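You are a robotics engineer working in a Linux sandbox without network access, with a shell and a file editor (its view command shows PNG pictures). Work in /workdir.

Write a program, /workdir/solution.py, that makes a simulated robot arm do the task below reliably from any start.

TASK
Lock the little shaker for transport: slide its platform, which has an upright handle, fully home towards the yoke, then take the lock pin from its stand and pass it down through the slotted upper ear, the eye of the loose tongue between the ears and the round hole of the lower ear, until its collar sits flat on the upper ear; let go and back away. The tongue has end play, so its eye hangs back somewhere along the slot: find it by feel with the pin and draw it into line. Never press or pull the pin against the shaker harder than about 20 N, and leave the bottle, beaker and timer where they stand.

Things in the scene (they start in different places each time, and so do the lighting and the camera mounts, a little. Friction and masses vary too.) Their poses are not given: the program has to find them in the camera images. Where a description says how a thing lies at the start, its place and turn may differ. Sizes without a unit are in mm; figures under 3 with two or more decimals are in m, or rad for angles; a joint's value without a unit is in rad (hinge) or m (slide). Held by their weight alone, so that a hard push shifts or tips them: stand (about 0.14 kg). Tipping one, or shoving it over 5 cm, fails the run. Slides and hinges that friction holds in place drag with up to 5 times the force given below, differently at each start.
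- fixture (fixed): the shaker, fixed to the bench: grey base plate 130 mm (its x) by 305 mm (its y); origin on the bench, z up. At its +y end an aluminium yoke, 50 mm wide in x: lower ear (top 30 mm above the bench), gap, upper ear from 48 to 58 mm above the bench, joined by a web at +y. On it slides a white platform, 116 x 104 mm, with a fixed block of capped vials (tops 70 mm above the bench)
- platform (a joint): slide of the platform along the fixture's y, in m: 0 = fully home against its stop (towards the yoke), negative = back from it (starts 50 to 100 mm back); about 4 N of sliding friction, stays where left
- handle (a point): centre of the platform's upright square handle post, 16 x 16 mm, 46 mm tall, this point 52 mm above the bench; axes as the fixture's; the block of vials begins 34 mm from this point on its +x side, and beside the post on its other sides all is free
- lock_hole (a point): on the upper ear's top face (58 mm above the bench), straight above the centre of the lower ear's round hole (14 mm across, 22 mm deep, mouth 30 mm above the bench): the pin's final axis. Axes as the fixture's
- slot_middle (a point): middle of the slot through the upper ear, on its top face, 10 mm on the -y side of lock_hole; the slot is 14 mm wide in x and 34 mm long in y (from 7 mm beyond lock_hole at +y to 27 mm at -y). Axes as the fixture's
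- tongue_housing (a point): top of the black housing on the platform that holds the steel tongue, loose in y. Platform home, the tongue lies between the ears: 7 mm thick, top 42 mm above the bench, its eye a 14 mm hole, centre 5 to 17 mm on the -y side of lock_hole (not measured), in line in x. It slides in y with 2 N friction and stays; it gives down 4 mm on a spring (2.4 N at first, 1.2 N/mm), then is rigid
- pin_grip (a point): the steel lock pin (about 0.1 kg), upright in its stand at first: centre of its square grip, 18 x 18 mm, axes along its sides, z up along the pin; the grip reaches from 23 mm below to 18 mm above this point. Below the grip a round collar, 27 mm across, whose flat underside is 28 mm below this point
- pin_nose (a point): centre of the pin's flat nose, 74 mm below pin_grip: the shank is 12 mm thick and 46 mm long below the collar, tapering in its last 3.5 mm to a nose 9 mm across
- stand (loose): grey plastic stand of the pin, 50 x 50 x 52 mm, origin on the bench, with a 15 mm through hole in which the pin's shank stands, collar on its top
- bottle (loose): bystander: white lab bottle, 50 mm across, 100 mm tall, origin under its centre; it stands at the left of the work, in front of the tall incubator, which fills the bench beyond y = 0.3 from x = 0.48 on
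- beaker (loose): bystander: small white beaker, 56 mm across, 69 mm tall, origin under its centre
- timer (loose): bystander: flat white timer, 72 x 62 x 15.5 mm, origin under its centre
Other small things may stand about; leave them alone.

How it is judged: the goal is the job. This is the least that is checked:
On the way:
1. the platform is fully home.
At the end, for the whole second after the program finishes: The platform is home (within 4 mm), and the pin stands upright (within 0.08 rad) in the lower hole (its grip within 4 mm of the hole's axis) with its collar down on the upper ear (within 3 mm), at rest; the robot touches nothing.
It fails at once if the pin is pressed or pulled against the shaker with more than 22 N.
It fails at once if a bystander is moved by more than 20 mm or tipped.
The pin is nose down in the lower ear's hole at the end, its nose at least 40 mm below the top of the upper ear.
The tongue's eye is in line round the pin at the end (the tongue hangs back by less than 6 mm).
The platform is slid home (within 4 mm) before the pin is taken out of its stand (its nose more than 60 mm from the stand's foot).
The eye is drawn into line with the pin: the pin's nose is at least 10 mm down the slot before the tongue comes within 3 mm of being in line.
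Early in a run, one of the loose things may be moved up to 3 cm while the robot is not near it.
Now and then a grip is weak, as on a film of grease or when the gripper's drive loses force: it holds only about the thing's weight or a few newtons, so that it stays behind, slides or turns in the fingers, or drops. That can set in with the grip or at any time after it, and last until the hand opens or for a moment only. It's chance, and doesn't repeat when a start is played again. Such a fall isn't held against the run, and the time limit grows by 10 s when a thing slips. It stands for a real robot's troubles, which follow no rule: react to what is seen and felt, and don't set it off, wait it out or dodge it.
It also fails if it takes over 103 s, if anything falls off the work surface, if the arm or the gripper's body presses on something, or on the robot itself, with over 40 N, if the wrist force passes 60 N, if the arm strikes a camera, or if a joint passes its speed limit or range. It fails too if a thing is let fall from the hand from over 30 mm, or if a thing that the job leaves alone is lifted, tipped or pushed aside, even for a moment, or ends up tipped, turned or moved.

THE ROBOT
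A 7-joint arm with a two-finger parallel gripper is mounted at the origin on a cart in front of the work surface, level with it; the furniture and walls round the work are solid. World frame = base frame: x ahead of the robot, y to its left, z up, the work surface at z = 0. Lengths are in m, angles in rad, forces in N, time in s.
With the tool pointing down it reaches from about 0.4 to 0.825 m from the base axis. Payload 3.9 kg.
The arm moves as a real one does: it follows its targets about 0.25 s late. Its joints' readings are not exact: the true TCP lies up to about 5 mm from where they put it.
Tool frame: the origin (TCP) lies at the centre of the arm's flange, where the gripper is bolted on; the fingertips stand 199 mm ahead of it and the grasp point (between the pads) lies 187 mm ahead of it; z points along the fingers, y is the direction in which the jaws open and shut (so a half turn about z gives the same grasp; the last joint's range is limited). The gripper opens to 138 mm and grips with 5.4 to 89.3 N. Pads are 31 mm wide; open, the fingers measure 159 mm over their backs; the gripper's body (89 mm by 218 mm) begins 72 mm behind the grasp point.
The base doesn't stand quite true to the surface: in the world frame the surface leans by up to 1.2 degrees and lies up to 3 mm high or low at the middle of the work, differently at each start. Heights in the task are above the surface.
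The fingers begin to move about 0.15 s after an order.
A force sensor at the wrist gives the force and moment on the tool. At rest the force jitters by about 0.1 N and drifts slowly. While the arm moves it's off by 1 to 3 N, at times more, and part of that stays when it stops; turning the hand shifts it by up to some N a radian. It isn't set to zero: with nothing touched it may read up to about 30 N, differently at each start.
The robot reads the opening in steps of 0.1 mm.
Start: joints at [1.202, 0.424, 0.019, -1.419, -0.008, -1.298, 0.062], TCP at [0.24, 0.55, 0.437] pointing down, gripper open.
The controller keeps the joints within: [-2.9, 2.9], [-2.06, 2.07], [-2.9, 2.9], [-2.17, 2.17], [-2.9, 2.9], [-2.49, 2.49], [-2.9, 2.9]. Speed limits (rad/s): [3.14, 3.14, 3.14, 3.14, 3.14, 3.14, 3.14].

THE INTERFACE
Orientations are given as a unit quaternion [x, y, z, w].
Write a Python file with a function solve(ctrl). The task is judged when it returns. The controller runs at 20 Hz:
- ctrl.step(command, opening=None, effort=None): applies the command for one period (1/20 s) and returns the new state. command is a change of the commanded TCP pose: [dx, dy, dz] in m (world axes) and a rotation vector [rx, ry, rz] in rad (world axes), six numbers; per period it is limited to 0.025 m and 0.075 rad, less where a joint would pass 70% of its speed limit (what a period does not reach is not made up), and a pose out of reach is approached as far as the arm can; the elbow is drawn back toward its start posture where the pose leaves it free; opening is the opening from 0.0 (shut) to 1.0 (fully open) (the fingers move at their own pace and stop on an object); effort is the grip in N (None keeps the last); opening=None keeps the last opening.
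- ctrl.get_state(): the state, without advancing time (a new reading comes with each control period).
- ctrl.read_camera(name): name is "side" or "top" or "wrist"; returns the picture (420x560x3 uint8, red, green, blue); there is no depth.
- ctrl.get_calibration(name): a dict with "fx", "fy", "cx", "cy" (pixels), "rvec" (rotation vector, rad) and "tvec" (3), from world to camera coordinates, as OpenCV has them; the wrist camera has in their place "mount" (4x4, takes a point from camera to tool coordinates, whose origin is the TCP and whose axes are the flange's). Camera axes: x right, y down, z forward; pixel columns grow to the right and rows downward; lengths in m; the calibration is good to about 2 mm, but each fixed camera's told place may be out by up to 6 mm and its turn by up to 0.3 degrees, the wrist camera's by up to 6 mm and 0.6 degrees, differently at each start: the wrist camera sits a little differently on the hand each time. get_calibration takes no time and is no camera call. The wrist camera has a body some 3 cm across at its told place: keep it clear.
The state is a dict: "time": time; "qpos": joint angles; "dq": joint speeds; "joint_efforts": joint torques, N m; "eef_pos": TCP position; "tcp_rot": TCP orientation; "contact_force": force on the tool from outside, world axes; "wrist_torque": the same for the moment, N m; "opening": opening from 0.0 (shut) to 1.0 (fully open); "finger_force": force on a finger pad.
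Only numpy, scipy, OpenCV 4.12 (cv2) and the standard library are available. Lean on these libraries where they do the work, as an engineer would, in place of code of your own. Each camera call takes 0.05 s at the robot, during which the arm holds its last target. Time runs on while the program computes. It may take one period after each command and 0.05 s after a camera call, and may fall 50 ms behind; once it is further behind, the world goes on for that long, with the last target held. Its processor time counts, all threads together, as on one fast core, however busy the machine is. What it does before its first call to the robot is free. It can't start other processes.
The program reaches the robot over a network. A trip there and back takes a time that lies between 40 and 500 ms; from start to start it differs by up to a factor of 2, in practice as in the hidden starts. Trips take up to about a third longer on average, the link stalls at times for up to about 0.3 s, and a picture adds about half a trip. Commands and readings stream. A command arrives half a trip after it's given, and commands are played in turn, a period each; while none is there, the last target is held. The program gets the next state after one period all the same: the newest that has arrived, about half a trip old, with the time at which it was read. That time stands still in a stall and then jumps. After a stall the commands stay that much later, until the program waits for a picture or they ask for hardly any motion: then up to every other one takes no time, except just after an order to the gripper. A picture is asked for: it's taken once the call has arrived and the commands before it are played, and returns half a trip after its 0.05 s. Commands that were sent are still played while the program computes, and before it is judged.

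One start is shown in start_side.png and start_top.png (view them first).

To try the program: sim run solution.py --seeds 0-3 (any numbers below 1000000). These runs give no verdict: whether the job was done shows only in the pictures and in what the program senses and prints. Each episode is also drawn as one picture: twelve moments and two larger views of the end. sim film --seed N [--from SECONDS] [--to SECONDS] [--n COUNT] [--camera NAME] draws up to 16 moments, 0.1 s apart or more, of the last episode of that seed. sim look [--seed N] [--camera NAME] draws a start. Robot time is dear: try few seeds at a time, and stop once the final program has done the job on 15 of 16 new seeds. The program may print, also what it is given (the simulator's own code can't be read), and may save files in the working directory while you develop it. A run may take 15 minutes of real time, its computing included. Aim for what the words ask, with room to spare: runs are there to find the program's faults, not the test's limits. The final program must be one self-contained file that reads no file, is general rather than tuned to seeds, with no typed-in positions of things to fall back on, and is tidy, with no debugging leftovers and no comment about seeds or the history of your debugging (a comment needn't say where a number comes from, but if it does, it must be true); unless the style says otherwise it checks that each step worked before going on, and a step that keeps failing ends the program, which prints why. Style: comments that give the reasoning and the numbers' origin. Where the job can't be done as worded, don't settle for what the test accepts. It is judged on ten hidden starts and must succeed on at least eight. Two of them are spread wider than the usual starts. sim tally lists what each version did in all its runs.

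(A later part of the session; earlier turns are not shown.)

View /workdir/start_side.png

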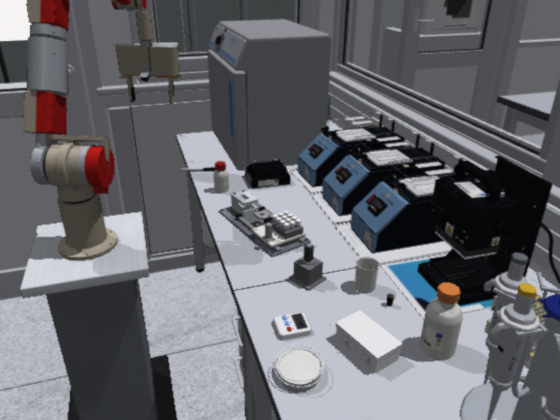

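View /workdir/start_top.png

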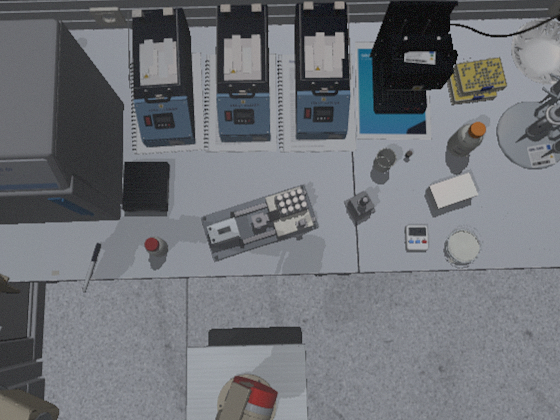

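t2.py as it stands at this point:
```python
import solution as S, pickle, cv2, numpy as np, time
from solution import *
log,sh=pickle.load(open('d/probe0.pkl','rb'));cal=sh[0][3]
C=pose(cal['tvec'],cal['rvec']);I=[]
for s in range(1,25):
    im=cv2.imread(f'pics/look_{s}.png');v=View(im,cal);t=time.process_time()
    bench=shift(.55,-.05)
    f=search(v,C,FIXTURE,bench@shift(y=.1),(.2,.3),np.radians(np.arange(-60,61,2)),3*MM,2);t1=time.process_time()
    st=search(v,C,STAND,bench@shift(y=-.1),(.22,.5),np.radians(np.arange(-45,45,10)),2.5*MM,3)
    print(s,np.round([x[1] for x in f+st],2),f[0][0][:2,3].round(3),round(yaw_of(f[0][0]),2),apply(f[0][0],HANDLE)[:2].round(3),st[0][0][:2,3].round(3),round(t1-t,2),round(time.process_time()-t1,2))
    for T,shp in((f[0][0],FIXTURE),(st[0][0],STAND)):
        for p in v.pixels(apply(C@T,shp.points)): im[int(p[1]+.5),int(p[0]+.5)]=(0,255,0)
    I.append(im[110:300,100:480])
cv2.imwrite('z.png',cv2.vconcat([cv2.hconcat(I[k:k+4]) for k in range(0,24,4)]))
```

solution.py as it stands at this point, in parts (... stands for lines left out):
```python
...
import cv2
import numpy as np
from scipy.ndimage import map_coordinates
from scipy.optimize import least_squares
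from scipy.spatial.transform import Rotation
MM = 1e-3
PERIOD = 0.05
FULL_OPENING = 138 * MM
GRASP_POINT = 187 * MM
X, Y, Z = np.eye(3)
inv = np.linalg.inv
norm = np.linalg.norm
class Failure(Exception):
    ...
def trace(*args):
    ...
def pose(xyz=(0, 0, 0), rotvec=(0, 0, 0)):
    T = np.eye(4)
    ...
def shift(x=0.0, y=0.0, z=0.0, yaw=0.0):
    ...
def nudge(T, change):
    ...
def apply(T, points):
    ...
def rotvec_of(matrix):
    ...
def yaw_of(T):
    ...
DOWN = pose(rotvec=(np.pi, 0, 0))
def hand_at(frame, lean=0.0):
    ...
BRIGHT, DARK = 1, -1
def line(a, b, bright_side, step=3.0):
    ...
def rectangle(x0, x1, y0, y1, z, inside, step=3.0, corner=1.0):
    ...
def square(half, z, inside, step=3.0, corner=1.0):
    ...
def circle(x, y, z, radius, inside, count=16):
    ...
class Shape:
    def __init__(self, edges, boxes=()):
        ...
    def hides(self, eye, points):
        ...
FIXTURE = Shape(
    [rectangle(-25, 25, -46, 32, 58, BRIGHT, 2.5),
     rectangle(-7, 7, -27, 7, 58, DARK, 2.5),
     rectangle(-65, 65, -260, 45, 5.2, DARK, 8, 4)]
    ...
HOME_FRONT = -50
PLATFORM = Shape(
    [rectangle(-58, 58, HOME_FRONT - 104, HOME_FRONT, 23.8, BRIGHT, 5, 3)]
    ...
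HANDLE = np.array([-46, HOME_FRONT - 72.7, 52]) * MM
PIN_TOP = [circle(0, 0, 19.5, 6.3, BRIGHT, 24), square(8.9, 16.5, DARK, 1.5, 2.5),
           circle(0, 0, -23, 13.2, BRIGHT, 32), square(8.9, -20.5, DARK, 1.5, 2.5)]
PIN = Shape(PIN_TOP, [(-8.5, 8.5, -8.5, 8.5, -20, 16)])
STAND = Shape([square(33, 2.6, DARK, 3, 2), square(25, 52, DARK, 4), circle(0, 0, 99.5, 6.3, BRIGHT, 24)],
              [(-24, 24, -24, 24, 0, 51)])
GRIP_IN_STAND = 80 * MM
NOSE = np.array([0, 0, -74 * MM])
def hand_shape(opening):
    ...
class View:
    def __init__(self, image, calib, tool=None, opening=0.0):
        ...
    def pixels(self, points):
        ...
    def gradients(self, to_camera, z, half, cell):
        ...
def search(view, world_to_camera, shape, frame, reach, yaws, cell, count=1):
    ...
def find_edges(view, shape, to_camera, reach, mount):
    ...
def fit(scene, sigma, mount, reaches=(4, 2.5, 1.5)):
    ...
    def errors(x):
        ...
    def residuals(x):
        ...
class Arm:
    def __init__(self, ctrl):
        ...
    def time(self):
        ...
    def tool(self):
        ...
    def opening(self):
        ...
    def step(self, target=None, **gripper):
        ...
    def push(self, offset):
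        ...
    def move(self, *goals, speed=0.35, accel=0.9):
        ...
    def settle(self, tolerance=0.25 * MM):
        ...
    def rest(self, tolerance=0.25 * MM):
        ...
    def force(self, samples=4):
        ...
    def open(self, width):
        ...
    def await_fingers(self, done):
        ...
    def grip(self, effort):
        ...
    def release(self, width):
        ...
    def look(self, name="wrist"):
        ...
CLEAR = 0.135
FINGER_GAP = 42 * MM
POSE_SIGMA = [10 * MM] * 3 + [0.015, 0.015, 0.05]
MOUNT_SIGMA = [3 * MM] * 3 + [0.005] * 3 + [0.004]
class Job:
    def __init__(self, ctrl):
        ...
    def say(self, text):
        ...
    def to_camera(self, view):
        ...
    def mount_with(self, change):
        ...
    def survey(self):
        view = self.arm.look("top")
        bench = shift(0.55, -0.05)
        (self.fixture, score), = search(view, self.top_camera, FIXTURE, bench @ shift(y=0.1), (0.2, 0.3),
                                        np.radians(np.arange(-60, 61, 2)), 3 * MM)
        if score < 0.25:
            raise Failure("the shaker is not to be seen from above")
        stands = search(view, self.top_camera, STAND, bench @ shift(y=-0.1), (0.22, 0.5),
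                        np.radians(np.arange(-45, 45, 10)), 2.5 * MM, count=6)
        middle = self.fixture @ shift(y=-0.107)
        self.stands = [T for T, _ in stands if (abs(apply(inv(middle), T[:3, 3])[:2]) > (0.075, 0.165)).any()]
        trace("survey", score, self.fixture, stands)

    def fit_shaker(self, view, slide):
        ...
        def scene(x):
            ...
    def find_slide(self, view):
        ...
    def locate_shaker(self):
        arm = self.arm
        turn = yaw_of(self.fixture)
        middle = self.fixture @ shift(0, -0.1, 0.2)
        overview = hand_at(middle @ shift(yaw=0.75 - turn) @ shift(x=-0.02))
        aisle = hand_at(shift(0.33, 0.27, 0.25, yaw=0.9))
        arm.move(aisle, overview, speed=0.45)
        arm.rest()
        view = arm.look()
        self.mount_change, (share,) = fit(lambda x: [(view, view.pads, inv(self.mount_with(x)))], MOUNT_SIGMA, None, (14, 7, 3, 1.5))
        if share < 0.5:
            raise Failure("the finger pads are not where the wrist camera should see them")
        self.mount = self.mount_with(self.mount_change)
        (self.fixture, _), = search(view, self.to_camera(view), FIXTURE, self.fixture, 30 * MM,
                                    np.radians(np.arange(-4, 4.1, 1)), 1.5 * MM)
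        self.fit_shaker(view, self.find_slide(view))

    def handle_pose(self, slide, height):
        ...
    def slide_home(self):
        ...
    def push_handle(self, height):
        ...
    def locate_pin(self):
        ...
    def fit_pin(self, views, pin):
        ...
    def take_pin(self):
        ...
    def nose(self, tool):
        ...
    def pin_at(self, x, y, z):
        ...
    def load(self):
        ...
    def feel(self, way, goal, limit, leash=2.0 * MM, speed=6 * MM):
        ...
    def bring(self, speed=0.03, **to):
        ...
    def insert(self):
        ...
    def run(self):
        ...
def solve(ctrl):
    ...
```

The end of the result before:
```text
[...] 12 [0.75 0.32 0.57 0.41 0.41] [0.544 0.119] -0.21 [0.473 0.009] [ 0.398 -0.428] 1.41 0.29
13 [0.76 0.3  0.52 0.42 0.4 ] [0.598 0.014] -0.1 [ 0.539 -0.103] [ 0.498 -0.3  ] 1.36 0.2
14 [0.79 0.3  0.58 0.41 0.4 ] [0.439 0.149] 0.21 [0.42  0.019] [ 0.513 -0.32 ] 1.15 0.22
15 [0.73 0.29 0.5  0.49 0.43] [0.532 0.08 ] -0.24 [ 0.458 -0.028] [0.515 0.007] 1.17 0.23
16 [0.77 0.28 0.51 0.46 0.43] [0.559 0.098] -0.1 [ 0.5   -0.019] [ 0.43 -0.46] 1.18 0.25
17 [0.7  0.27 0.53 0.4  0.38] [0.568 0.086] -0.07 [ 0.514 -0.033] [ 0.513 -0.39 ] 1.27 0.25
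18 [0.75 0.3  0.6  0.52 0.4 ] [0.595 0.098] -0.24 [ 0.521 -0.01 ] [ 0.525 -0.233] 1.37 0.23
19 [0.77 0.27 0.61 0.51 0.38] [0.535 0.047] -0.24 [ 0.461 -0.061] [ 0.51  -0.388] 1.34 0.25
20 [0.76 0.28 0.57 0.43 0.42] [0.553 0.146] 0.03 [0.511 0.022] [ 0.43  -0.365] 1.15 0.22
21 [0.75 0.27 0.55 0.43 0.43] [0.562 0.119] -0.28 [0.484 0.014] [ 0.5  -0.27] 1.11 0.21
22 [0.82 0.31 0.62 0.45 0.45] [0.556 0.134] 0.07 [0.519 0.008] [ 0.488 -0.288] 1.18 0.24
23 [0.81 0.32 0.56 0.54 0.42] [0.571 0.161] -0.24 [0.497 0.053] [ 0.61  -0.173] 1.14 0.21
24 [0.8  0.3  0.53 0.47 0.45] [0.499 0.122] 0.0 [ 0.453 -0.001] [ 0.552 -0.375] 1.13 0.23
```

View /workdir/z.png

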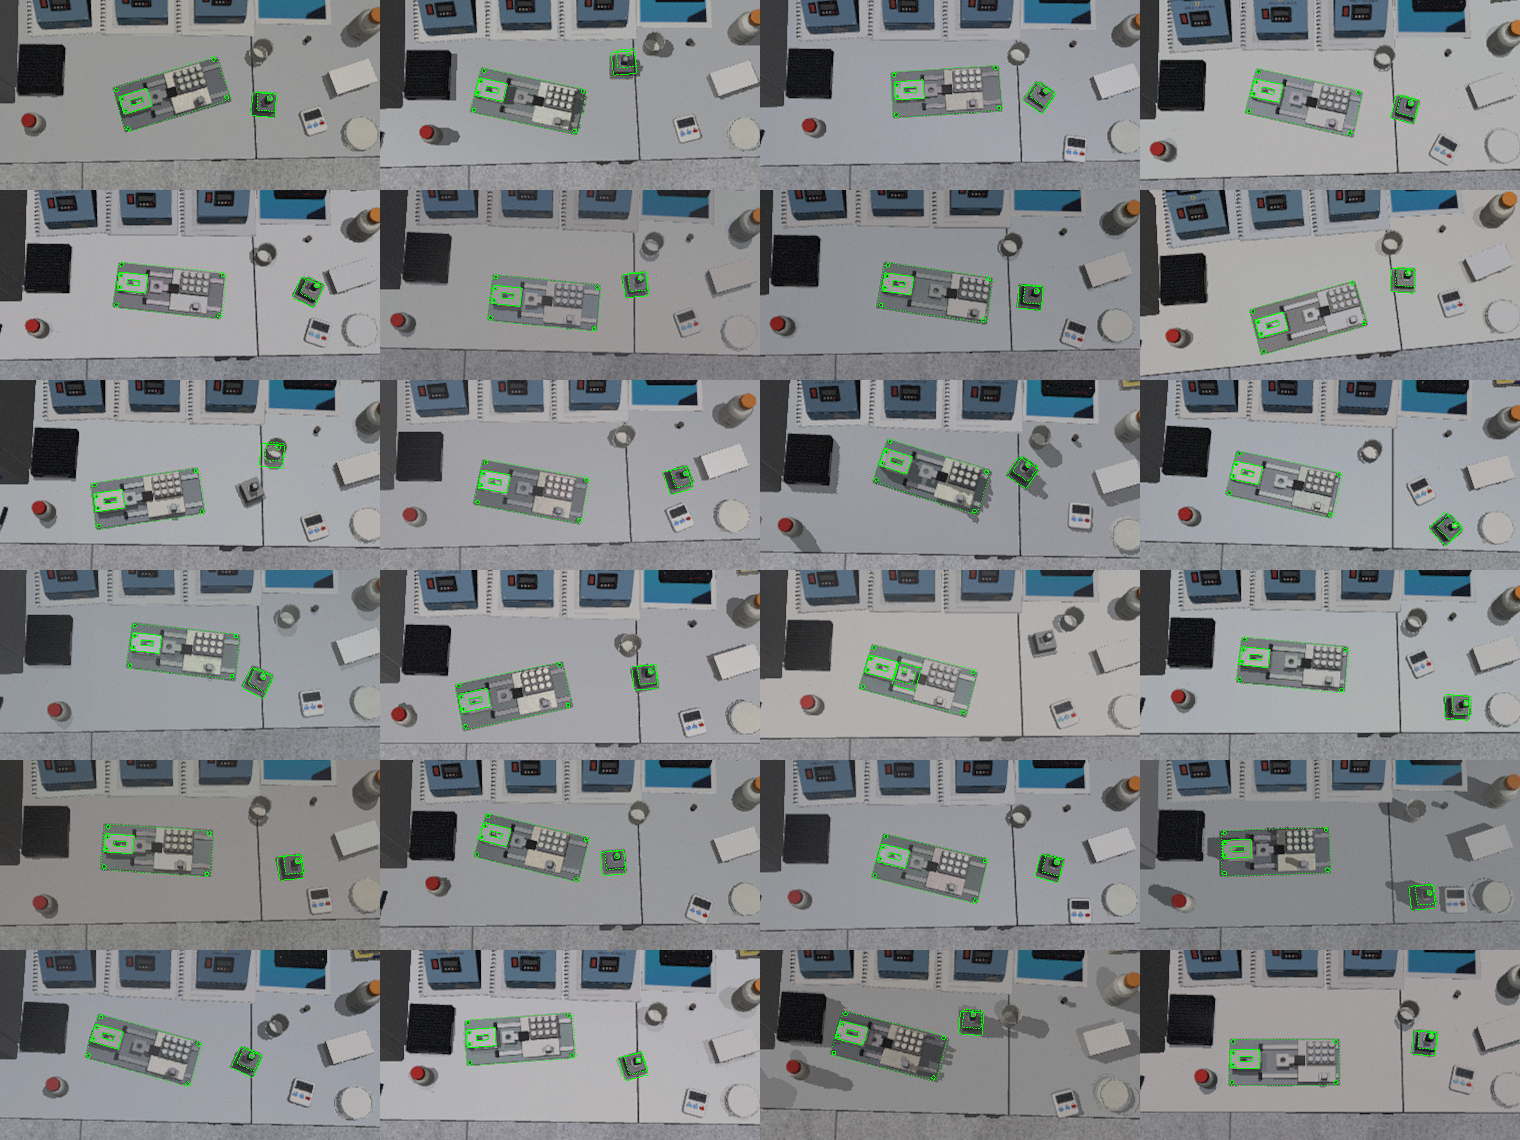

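```bash
cd /workdir; sed -i 's/np.radians(np.arange(-60, 61, 2)), 3 \* MM)/np.radians(np.arange(-60, 61, 3)), 4 * MM)/; s/np.radians(np.arange(-4, 4.1, 1)), 1.5 \* MM/np.radians(np.arange(-4, 4.1, 1)), 2 * MM/' solution.py
sed -i 's/        view = self.arm.look("top")/        self.arm.look("side")\n        view = self.arm.look("top")/' solution.py
cat > rec.py <<'E'

# ---- recorder
import pickle as _pk, traceback as _tb
_T=[];_L=[];_S=[]
def trace(*a):
    if a[0]=='fit':
        a=('fit',[(getattr(v,'n',-1),v.pixels(apply(T,s.points))) for v,s,T in a[1]],a[2],a[3],a[4])
    _T.append((_L[-1][2]['time'] if _L else 0,)+a)
class _C:
    def __init__(s,c): s.c=c
    def step(s,cmd,**k):
        r=s.c.step(cmd,**k);_L.append((cmd,k,r));return r
    def get_state(s): return s.c.get_state()
    def get_calibration(s,n): return s.c.get_calibration(n)
    def read_camera(s,n):
        im=s.c.read_camera(n);_S.append((n,im,s.c.get_state(),s.c.get_calibration(n)));return im
_vi=View.__init__
def _init(s,*a,**k): _vi(s,*a,**k);s.n=len(_S)-1
View.__init__=_init
_solve=solve
def solve(ctrl):
    _T.clear();_L.clear();_S.clear()
    try: _solve(_C(ctrl))
    except Exception: print(_tb.format_exc())
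    import time
    f='/workdir/d/r%d.pkl'%(time.time_ns()//1000%10**11);_pk.dump((_L,_S,_T),open(f,'wb'));print('REC',f)
E
cat > go.sh <<'E'
#!/bin/bash
cat solution.py rec.py > dev.py
sim run dev.py --seeds $1 > last.txt; cat last.txt >> all.txt; grep -v -e REC -e drawn last.txt
awk '/^seed [0-9]+:/{s=$2;sub(":","",s)} /REC/{system("mv "$2" d/s"s".pkl")}' last.txt
E
chmod +x go.sh
cat > show.py <<'E'
import pickle,sys,cv2,numpy as np
np.set_printoptions(precision=2,suppress=True,linewidth=220)
L,S,T=pickle.load(open(f'd/s{sys.argv[1]}.pkl','rb'));what=sys.argv[2] if len(sys.argv)>2 else ''
ov={};k=0;st=int(sys.argv[3]) if len(sys.argv)>3 else 4
for t in T:
    if t[1]=='fit':
        if 'v' in what: print(round(t[0],1),'fit',t[3]*1e3,np.array(t[4]))
        for n in {n for n,u in t[2]}: ov[n]=[u for m,u in t[2] if m==n]
    elif t[1]=='feel':
        k+=1
        if 'f' in what and k%st==0: print(round(t[2],2),t[3]*1e3,(t[4]-t[3])*1e3,t[5],round(t[6]*1e3,1),round(t[7],1))
    elif t[1]=='handle':
        k+=1
        if 'h' in what and k%st==0: print(np.array(t[2:])*[1,1e3,1])
    elif 'v' in what and t[1]!='survey': print(t)
I=[]
for n,(nm,im,s,c) in enumerate(S):
    if nm!='wrist': continue
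    im=cv2.convertScaleAbs(im[:360,:,::-1],alpha=1.4).copy()
    for u in ov.get(n,[]):
        for p in u.round().astype(int):
            if 0<=p[0]<560 and 0<=p[1]<360: im[p[1],p[0]]=(0,255,0)
    cv2.putText(im,f"{n} t={s['time']:.1f}",(5,15),0,.5,(0,0,255));I.append(im)
while len(I)%3: I.append(I[0]*0)
cv2.imwrite('z.png',cv2.vconcat([cv2.hconcat(I[k:k+3]) for k in range(0,len(I),3)]))
E
./go.sh 0; python3 show.py 0 vfh
```

View /workdir/z.png

```text
seed 0: ran (42.48 s, 0.79 s of it while the program computed)
  peaks (forces smoothed over 0.04 s; joint_speed as a share of its limit): {'wrist_N': 27.25, 'joint_speed': 0.26}
  printed:
      8.6 s: platform 66.8 mm back
     21.8 s: platform home (+2.4 mm)
     31.1 s: gripped 17.7 mm
     41.0 s: stopped: the pin does not enter the slot
1 run
5.1 fit [-1.63 -2.43 -1.4   1.52 -1.58  7.36  1.4 ] [0.97]
5.1 fit [ 0.14 -0.07 -0.3  -0.87 -0.41  1.56  2.23 -0.51  0.03  6.81 17.35 12.79  4.35  2.29] [0.79 1.   0.91]
8.3 fit [-2.81  0.27 -0.61  1.88 14.34 -2.79  0.96  1.54 -1.07 -0.06 -5.76 -9.54  7.19 -0.05] [0.79 0.93 0.91 0.91]
[ 12.07 -25.92  12.47]
[ 12.28 -21.43  12.05]
[ 12.45 -19.85  12.39]
[ 12.67 -18.45  12.47]
[ 12.86 -17.32  12.31]
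[ 13.07 -16.06  12.3 ]
[ 13.28 -14.93  12.64]
[ 13.47 -13.82  12.53]
[ 13.68 -12.61  12.62]
[ 13.85 -11.58  12.54]
[ 14.07 -10.33  12.13]
[14.27 -9.15 12.68]
[14.47 -7.98 12.63]
[14.65 -6.92 12.8 ]
[14.87 -5.65 12.72]
[15.05 -4.58 12.77]
[15.26 -3.36 12.76]
[15.46 -2.19 12.51]
[15.66 -1.01 12.64]
[15.86  0.16 12.39]
[16.07  1.38 12.37]
[16.27  2.56 12.55]
[16.4   3.35 12.78]
[16.64  3.38 14.58]
[16.88  3.4  16.21]
[17.06  3.42 17.71]
[17.27  3.45 19.35]
[17.47  3.47 21.06]
[17.65  3.49 22.47]
[17.86  3.53 23.94]
21.5 fit [-0.87 -0.03  0.01  1.58  1.99 -5.99  0.07 -0.83  0.53 -0.54 -1.16 -0.38  6.22 -0.55] [0.78 0.83 0.92 0.9  0.89]
(25.1083, 'pin search', 0.7705070376396179)
25.1 fit [-0.36 -0.43 -0.37 -1.7   0.02  7.91] [0.83]
28.2 fit [-0.03 -0.17 -0.29 -2.38 -0.49 -7.34] [0.83 0.83]
(31.0667, 'held', array([[ 1.  ,  0.  ,  0.  ,  0.  ],
       [ 0.  , -1.  , -0.  ,  0.  ],
       [ 0.  ,  0.  , -1.  ,  0.18],
       [ 0.  ,  0.  ,  0.  ,  1.  ]]))
37.8 fit [ 0.43  0.21 -0.65  0.59 -1.16  3.02  3.41  0.41 -0.15 -0.4  -1.84 -0.38 -2.83  2.37] [0.76 0.94 0.92 0.89 0.89 0.79]
39.43 [  1.9  -10.11  63.23] [-0.28 -0.11 -1.03] [ 0.21 -0.32  0.46] 17.7 60.0
39.64 [ 2.26 -9.93 63.08] [-0.63 -0.29 -1.88] [0.36 0.19 0.19] 17.7 60.0
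39.83 [ 2.61 -9.76 62.42] [-0.98 -0.46 -1.81] [ 0.19 -0.08  0.25] 17.7 60.0
40.02 [ 2.93 -9.61 61.85] [-1.3  -0.61 -1.91] [ 0.03  0.01 -0.02] 17.7 60.0
40.23 [ 3.22 -9.47 61.34] [-1.59 -0.75 -1.89] [-0.03 -0.18  0.07] 17.7 60.0
40.43 [ 3.46 -9.36 60.87] [-1.83 -0.86 -1.9 ] [-0.01 -0.13  0.16] 17.7 60.0
40.63 [ 3.65 -9.27 60.46] [-2.02 -0.95 -1.92] [-0.02  0.    0.32] 17.7 60.0
40.84 [ 3.74 -9.27 59.8 ] [-2.11 -0.95 -1.79] [-0.09  0.24  1.93] 17.7 60.0
41.04 [ 3.71 -9.29 59.55] [-2.09 -0.93 -1.92] [-0.43  0.4   5.56] 17.7 60.0
```

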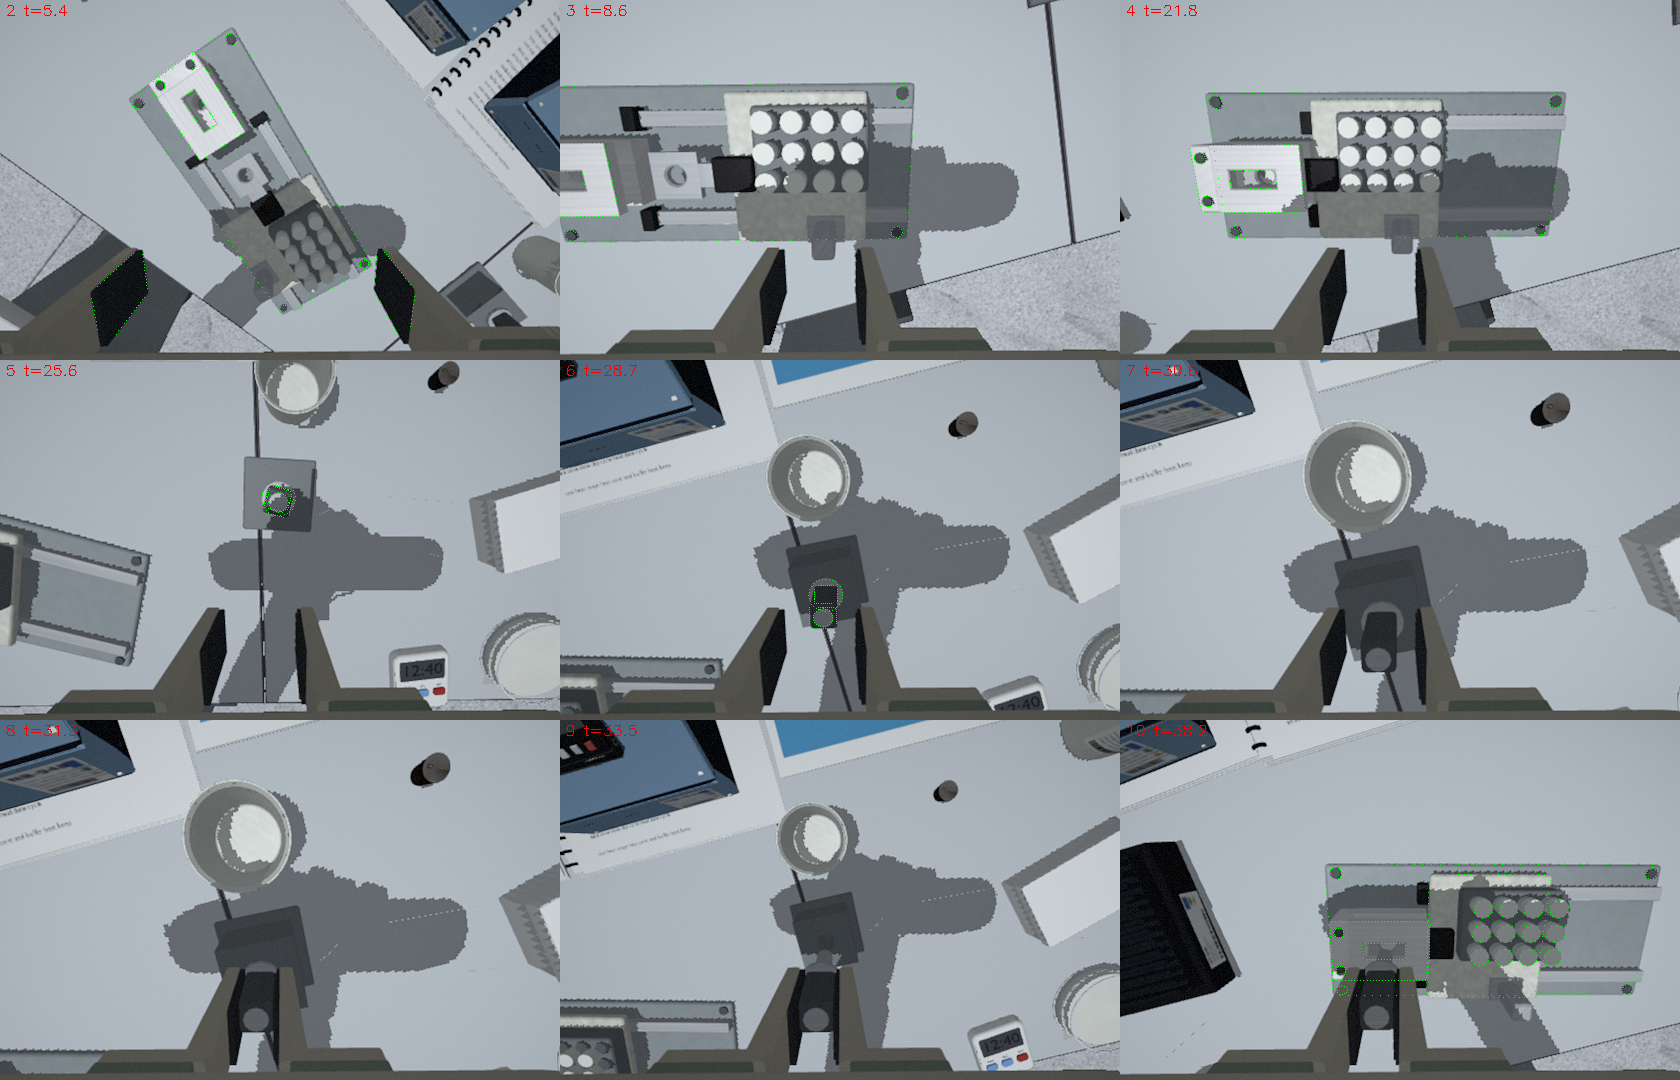

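```bash
cd /workdir; cat > t3.py <<'E'
import pickle,cv2,numpy as np,sys
from solution import *
np.set_printoptions(precision=2,suppress=True,linewidth=220)
L,S,T=pickle.load(open('d/s0.pkl','rb'))
def tool(s): return pose(s['eef_pos'],Rotation.from_quat(s['tcp_rot']).as_rotvec())
C=tool(L[0][2]);q0=[l[2]['qpos'] for l in L if l[2]['time']>38][0]
for k,(c,kw,s) in enumerate(L):
    C[:3,3]+=c[:3];C[:3,:3]=pose(rotvec=c[3:])[:3,:3]@C[:3,:3];M=tool(s)
    if s['time']>36 and k%2: print(round(s['time'],2),apply(C,Z*.255)*1e3,(apply(M,Z*.255)-apply(C,Z*.255))*1e3,rotvec_of(M@inv(C))*1e3,(s['qpos']-q0)*1e3)
cv2.imwrite('z.png',cv2.resize(cv2.convertScaleAbs(cv2.hconcat([S[i][1][205:345,210:310,::-1] for i in (8,9,10)]),alpha=2.5),None,fx=5,fy=5,interpolation=cv2.INTER_CUBIC))
E
python3 t3.py
```

View /workdir/z.png

```text
36.01 [518.59  59.86  72.3 ] [ 4.74 -4.05 39.02] [-4.87  1.54 -6.38] [-43.96 -50.68  57.86  37.91 -20.93 -85.89  17.22]
36.1 [518.59  59.86  72.3 ] [ 4.45 -4.03 26.45] [-5.7   3.13 -7.24] [-40.24 -36.91  53.96  22.46 -21.05 -58.32  18.16]
36.21 [518.59  59.86  72.3 ] [ 4.26 -4.66 13.96] [-6.97  4.51 -8.44] [-36.38 -22.4   48.66   7.99 -21.06 -30.83  18.22]
36.32 [518.59  59.86  72.3 ] [ 4.22 -5.48  6.52] [-8.37  5.05 -9.73] [-33.11 -13.3   43.79  -0.2  -21.1  -14.25  18.23]
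36.41 [518.59  59.86  72.3 ] [ 4.29 -5.45  3.48] [ -7.99   4.97 -10.86] [-30.63  -9.37  40.27  -3.21 -19.37  -7.1   17.59]
36.52 [518.59  59.86  72.3 ] [ 4.3  -5.21  1.73] [ -7.42   4.9  -10.92] [-27.7   -6.88  36.48  -4.65 -17.16  -2.95  15.81]
36.61 [518.59  59.86  72.3 ] [ 4.26 -5.14  1.16] [ -7.21   4.95 -10.97] [-25.79  -5.89  33.95  -4.92 -15.81  -1.69  14.66]
36.72 [518.59  59.86  72.3 ] [ 4.17 -5.05  0.77] [ -7.     5.1  -10.96] [-23.45  -5.06  30.93  -4.92 -14.22  -0.94  13.27]
36.82 [518.59  59.86  72.3 ] [ 3.95 -5.03  0.5 ] [ -6.95   5.49 -10.95] [-21.44  -4.47  28.28  -4.91 -12.92  -0.71  12.09]
36.92 [518.59  59.86  72.3 ] [ 3.73 -5.04  0.28] [ -6.91   5.82 -10.98] [-19.53  -4.01  25.75  -4.95 -11.68  -0.5   10.99]
37.02 [518.59  59.86  72.3 ] [ 3.51 -5.05  0.13] [ -6.92   6.18 -10.92] [-17.7   -3.61  23.36  -4.9  -10.56  -0.5    9.91]
37.12 [518.59  59.86  72.3 ] [ 3.27 -5.08 -0.04] [ -6.94   6.58 -10.94] [-15.81  -3.19  20.85  -4.89  -9.4   -0.48   8.84]
37.23 [518.59  59.86  72.3 ] [ 3.03 -5.12 -0.19] [ -7.     6.96 -10.94] [-14.12  -2.84  18.62  -4.9   -8.39  -0.49   7.89]
37.32 [518.59  59.86  72.3 ] [ 2.83 -5.14 -0.31] [ -7.03   7.26 -10.93] [-12.63  -2.54  16.65  -4.9   -7.5   -0.49   7.04]
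37.4 [518.59  59.86  72.3 ] [ 2.65 -5.18 -0.42] [ -7.06   7.53 -10.94] [-11.33  -2.28  14.92  -4.91  -6.71  -0.48   6.3 ]
37.52 [518.59  59.86  72.3 ] [ 2.43 -5.2  -0.56] [ -7.11   7.86 -10.93] [-9.54 -1.93 12.59 -4.9  -5.66 -0.47  5.32]
37.62 [518.59  59.86  72.3 ] [ 2.22 -5.25 -0.68] [ -7.17   8.17 -10.95] [-7.98 -1.62 10.49 -4.9  -4.72 -0.47  4.43]
37.69 [518.59  59.86  72.3 ] [ 2.09 -5.26 -0.76] [ -7.19   8.38 -10.95] [-7.03 -1.42  9.25 -4.9  -4.16 -0.48  3.92]
37.83 [518.59  59.86  72.3 ] [ 1.91 -5.28 -0.73] [ -7.25   8.99 -10.98] [-5.22 -0.98  6.84 -4.29 -3.03 -1.27  2.89]
38.33 [520.24  60.06  69.96] [ 2.62 -5.12  2.7 ] [-5.76  6.93 -9.04] [ 0.18  0.01 -0.25  0.08  0.11 -0.41 -0.09]
38.43 [520.99  60.15  68.89] [ 1.75 -5.22  3.77] [-5.43  8.24 -8.18] [ 0.46  0.09 -0.62  0.18  0.27 -0.76 -0.23]
38.52 [520.99  60.15  68.89] [ 1.72 -5.27  3.48] [-5.73  8.68 -8.21] [ 1.    0.77 -1.22  0.33  0.28 -0.72 -0.21]
38.63 [520.99  60.15  68.89] [ 1.65 -5.22  2.15] [-6.38 10.07 -8.03] [ 2.29  3.33 -2.36  0.24  0.31  0.45 -0.2 ]
38.74 [520.99  60.15  68.89] [ 2.98 -5.02  1.23] [-6.5   7.61 -9.36] [ 3.63  5.21 -3.64  0.29  0.3   4.71  1.24]
38.83 [520.99  60.15  68.89] [ 3.42 -5.09  0.81] [-6.84  6.79 -9.85] [ 4.64  6.08 -4.84  0.27  0.29  6.35  1.62]
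38.94 [520.99  60.15  68.89] [ 3.64 -5.04  0.55] [ -6.78   6.31 -10.45] [ 5.77  6.65 -6.27  0.28  0.94  7.4   1.64]
39.03 [520.99  60.15  68.89] [ 3.7  -4.97  0.42] [ -6.7    6.13 -10.9 ] [ 6.69  6.95 -7.38  0.3   1.51  7.87  1.67]
39.13 [520.99  60.15  68.89] [ 3.66 -5.01  0.31] [ -6.74   6.16 -11.44] [ 7.6   7.21 -8.63  0.29  2.04  8.09  1.66]
39.24 [520.99  60.15  68.89] [ 3.57 -5.02  0.22] [ -6.76   6.26 -11.99] [ 8.56  7.44 -9.89  0.29  2.62  8.22  1.67]
39.33 [520.99  60.15  68.59] [ 3.51 -5.04  0.46] [ -6.79   6.33 -11.85] [  9.27   7.6  -10.85   0.3    3.05   8.28   1.12]
39.43 [520.99  60.15  68.  ] [ 3.98 -4.97  1.39] [ -6.71   5.74 -11.53] [ 10.17   7.8  -12.04   1.52   3.59   7.84   0.3 ]
39.53 [520.99  60.16  67.4 ] [ 4.17 -4.93  2.05] [ -6.62   5.34 -11.33] [ 10.97   7.96 -13.07   1.86   4.1    8.06  -0.35]
39.64 [520.99  60.16  66.99] [ 4.37 -4.91  2.24] [ -6.57   4.9  -11.2 ] [ 11.82   8.42 -14.2    1.89   4.62   8.92  -0.97]
39.74 [520.99  60.16  66.75] [ 4.51 -4.88  2.16] [ -6.51   4.71 -11.13] [ 12.57   9.07 -15.19   1.86   5.12   9.78  -1.49]
39.83 [520.99  60.17  66.4 ] [ 4.75 -4.84  2.18] [ -6.46   4.33 -11.07] [ 13.24   9.75 -16.07   1.86   5.54  10.84  -1.94]
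39.93 [520.99  60.17  66.06] [ 4.96 -4.81  2.2 ] [ -6.42   4.01 -11.02] [ 13.95  10.39 -16.99   1.86   5.98  11.8   -2.4 ]
40.02 [520.99  60.17  65.73] [ 5.1  -4.79  2.27] [ -6.38   3.8  -11.03] [ 14.57  10.92 -17.83   1.87   6.41  12.53  -2.79]
40.12 [520.99  60.18  65.54] [ 5.26 -4.77  2.21] [ -6.33   3.52 -11.02] [ 15.21  11.45 -18.69   1.87   6.84  13.32  -3.21]
40.23 [520.99  60.18  65.24] [ 5.42 -4.73  2.25] [ -6.29   3.28 -10.99] [ 15.86  11.97 -19.52   1.87   7.25  14.07  -3.59]
40.33 [520.99  60.18  65.01] [ 5.56 -4.71  2.22] [ -6.26   3.05 -10.99] [ 16.52  12.51 -20.4    1.87   7.69  14.83  -4.  ]
40.43 [520.99  60.18  64.76] [ 5.67 -4.69  2.26] [ -6.23   2.87 -10.97] [ 17.11  12.94 -21.18   1.87   8.07  15.44  -4.37]
40.53 [520.99  60.18  64.56] [ 5.78 -4.67  2.26] [ -6.21   2.7  -10.96] [ 17.67  13.39 -21.92   1.87   8.43  16.04  -4.72]
40.63 [520.99  60.19  64.33] [ 5.89 -4.66  2.28] [ -6.18   2.53 -10.98] [ 18.22  13.8  -22.65   1.87   8.8   16.62  -5.04]
40.72 [520.99  60.19  64.13] [ 5.98 -4.63  2.33] [ -6.14   2.37 -10.96] [ 18.67  14.13 -23.23   1.88   9.09  17.09  -5.31]
40.84 [520.99  60.19  63.8 ] [ 5.97 -4.68  2.15] [ -6.12   1.69 -10.94] [ 19.31  14.38 -24.08   0.66   9.43  19.23  -5.71]
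40.93 [520.99  60.19  63.53] [ 5.94 -4.69  2.29] [ -6.11   1.4  -10.91] [ 19.8   14.39 -24.71   0.24   9.7   19.93  -5.99]
41.04 [520.99  60.19  63.42] [ 5.94 -4.69  2.28] [ -6.1    1.15 -10.87] [ 20.34  14.48 -25.4   -0.03  10.    20.52  -6.31]
```

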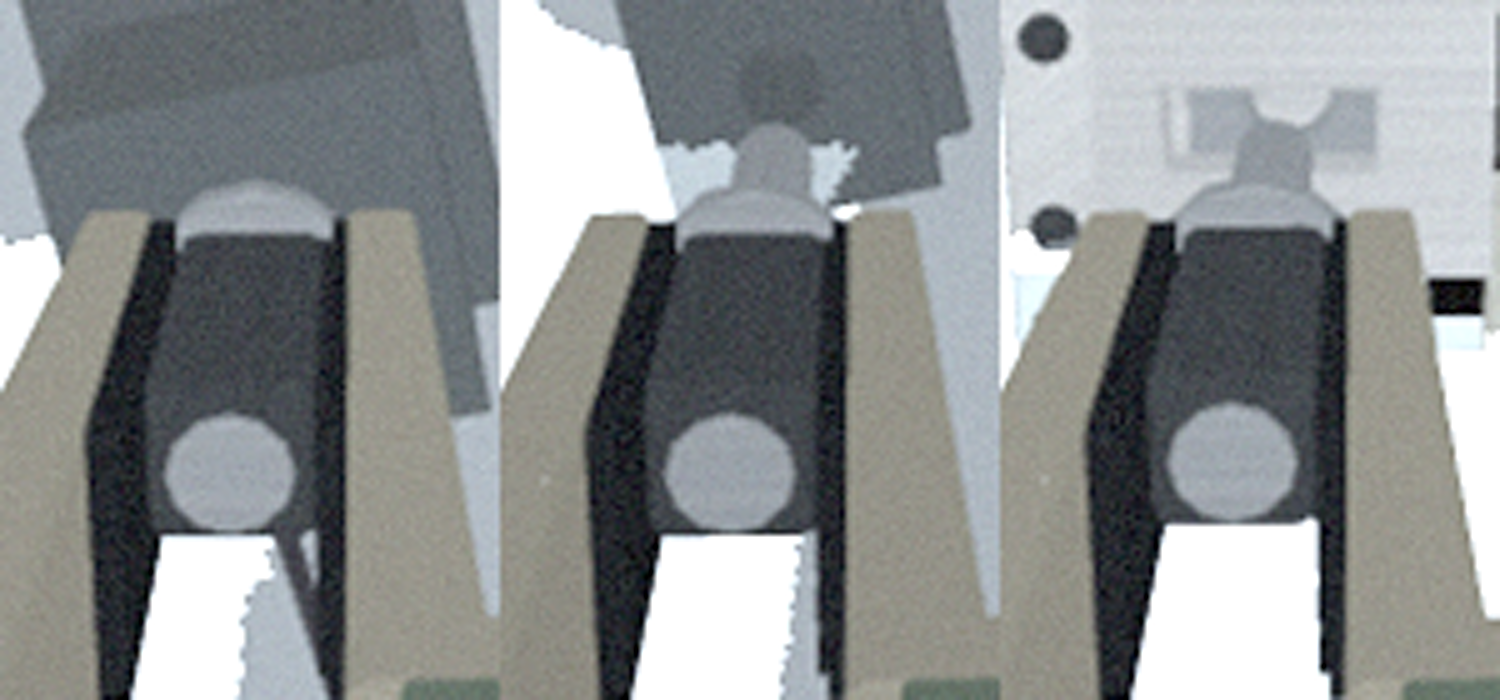

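```bash
cd /workdir; for s in $(seq 1 24); do cp pics/look_$s.png d/top_$s.png; sim look --seed $s --camera side >/dev/null; cp pics/look_$s.png d/side_$s.png; done
cat > t2.py <<'E'
import solution as S, pickle, cv2, numpy as np, time
from solution import *
log,sh=pickle.load(open('d/probe0.pkl','rb'));cal=sh[0][3];cs=sh[1][3]
C=pose(cal['tvec'],cal['rvec']);CS=pose(cs['tvec'],cs['rvec'])
ST=Shape([square(33,2.6,DARK,3,2),square(25,52,DARK,4),circle(0,0,99.5,6.3,BRIGHT,16)]+[square(9,z,DARK,3) for z in (65,80,95)],[(-24,24,-24,24,0,51)])
for s in range(1,25):
    v=View(cv2.imread(f'd/top_{s}.png'),cal);w=View(cv2.imread(f'd/side_{s}.png'),cs)
    bench=shift(.55,-.05)
    f=search(v,C,FIXTURE,bench@shift(y=.1),(.2,.3),np.radians(np.arange(-60,61,3)),4*MM,2);t1=time.process_time()
    st=search(v,C,STAND,bench@shift(y=-.1),(.22,.5),np.radians(np.arange(-45,45,10)),2.5*MM,6)
    mid=f[0][0]@shift(y=-.107);st=[x for x in st if (abs(apply(inv(mid),x[0][:3,3])[:2])>(.075,.165)).any()]
    print(s,np.round([x[1] for x in f],2),np.round([x[1] for x in st],2),np.round([search(w,CS,STAND,T,.05,np.radians([-10,0,10]),2.5*MM)[0][1] for T,_ in st],2))
L,SS,T=pickle.load(open('d/s0.pkl','rb'))
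print([(round(l[2]['time'],1),round(l[2]['finger_force'],1),round(l[2]['opening']*138,1)) for l in L if l[2]['time']>30][::6])
print(np.diff([l[2]['time'] for l in L]).round(2)[-150:])
E
OMP_NUM_THREADS=1 python3 t2.py
```

```text
1 [0.74 0.32] [0.59 0.39 0.39] [0.16 0.13 0.15]
2 [0.74 0.29] [0.48 0.45 0.4 ] [0.11 0.04 0.22]
3 [0.81 0.3 ] [0.54 0.42 0.4  0.36] [0.24 0.07 0.08 0.13]
4 [0.72 0.3 ] [0.55 0.41 0.4  0.39 0.38 0.38] [0.18 0.2  0.29 0.13 0.15 0.36]
5 [0.77 0.31] [0.58 0.42 0.41 0.4 ] [0.22 0.08 0.13 0.17]
6 [0.74 0.32] [0.54 0.4  0.36 0.36 0.36] [0.16 0.05 0.15 0.14 0.11]
7 [0.74 0.31] [0.58 0.41 0.4  0.4 ] [0.18 0.06 0.26 0.14]
8 [0.8  0.31] [0.56 0.39 0.39 0.38 0.37] [0.26 0.22 0.07 0.14 0.1 ]
9 [0.82 0.32] [0.55 0.48 0.48 0.45 0.42 0.4 ] [0.3  0.05 0.04 0.18 0.08 0.14]
10 [0.69 0.29] [0.49 0.35 0.34 0.34] [0.15 0.18 0.3  0.28]
11 [0.71 0.35] [0.6  0.45 0.43] [0.2  0.19 0.14]
12 [0.73 0.35] [0.57 0.41 0.41 0.4  0.4 ] [0.2  0.14 0.05 0.16 0.14]
13 [0.77 0.3 ] [0.52 0.42 0.36 0.35] [0.15 0.25 0.15 0.24]
14 [0.77 0.32] [0.58 0.41 0.39 0.37] [0.13 0.14 0.09 0.11]
15 [0.74 0.29] [0.49 0.43 0.39 0.38] [0.22 0.15 0.12 0.16]
16 [0.75 0.29] [0.51 0.43 0.42 0.39] [0.23 0.14 0.21 0.09]
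17 [0.71 0.28] [0.53 0.4  0.36 0.36] [0.11 0.19 0.19 0.12]
18 [0.66 0.32] [0.6  0.38] [0.15 0.13]
19 [0.74 0.28] [0.61 0.38 0.36] [0.19 0.13 0.12]
20 [0.77 0.3 ] [0.57 0.41] [0.12 0.15]
21 [0.76 0.29] [0.55 0.43 0.43 0.4 ] [0.16 0.14 0.2  0.22]
22 [0.73 0.34] [0.62 0.42 0.4  0.39] [0.06 0.19 0.14 0.18]
23 [0.81 0.32] [0.56 0.39] [0.1  0.05]
24 [0.77 0.32] [0.53 0.47 0.45 0.42 0.42] [0.2  0.12 0.02 0.03 0.19]
[(30.0, 0.0, 41.9), (30.7, 0.0, 41.9), (31.0, 60.0, 17.7), (31.6, 60.0, 17.7), (31.8, 60.0, 17.7), (32.1, 60.0, 17.7), (32.5, 60.0, 17.7), (32.8, 60.0, 17.7), (33.1, 60.0, 17.7), (33.6, 60.0, 17.7), (33.9, 60.0, 17.7), (34.2, 60.0, 17.7), (34.4, 60.0, 17.7), (34.8, 60.0, 17.7), (35.1, 60.0, 17.7), (35.4, 60.0, 17.7), (35.7, 60.0, 17.7), (36.0, 60.0, 17.7), (36.3, 60.0, 17.7), (36.6, 60.0, 17.7), (36.9, 60.0, 17.7), (37.2, 60.0, 17.7), (37.5, 60.0, 17.7), (37.8, 60.0, 17.7), (38.5, 60.0, 17.7), (38.8, 60.0, 17.7), (39.1, 60.0, 17.7), (39.4, 60.0, 17.7), (39.7, 60.0, 17.7), (40.0, 60.0, 17.7), (40.3, 60.0, 17.7), (40.6, 60.0, 17.7), (40.9, 60.0, 17.7)]
[0.02 0.06 0.05 0.07 0.04 0.06 0.02 0.33 0.06 0.03 0.06 0.03 0.07 0.03
 0.06 0.04 0.05 0.06 0.05 0.06 0.03 0.05 0.06 0.05 0.05 0.02 0.   0.
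 0.17 0.07 0.03 0.06 0.05 0.05 0.06 0.05 0.05 0.04 0.04 0.06 0.05 0.04
 0.07 0.05 0.04 0.06 0.03 0.06 0.05 0.05 0.04 0.07 0.03 0.06 0.03 0.07
 0.06 0.03 0.06 0.03 0.07 0.03 0.05 0.06 0.05 0.04 0.05 0.07 0.02 0.07
 0.06 0.05 0.05 0.05 0.04 0.06 0.05 0.05 0.03 0.08 0.02 0.08 0.04 0.05
 0.05 0.03 0.07 0.05 0.05 0.06 0.04 0.02 0.07 0.07 0.47 0.04 0.05 0.05
 0.04 0.05 0.03 0.07 0.06 0.05 0.02 0.07 0.04 0.07 0.05 0.04 0.05 0.05
 0.05 0.06 0.05 0.03 0.06 0.05 0.06 0.04 0.05 0.06 0.04 0.06 0.04 0.05
 0.04 0.06 0.06 0.03 0.04 0.06 0.06 0.04 0.05 0.06 0.05 0.05 0.05 0.05
 0.06 0.04 0.06 0.03 0.07 0.06 0.05 0.04 0.04 0.07]
```

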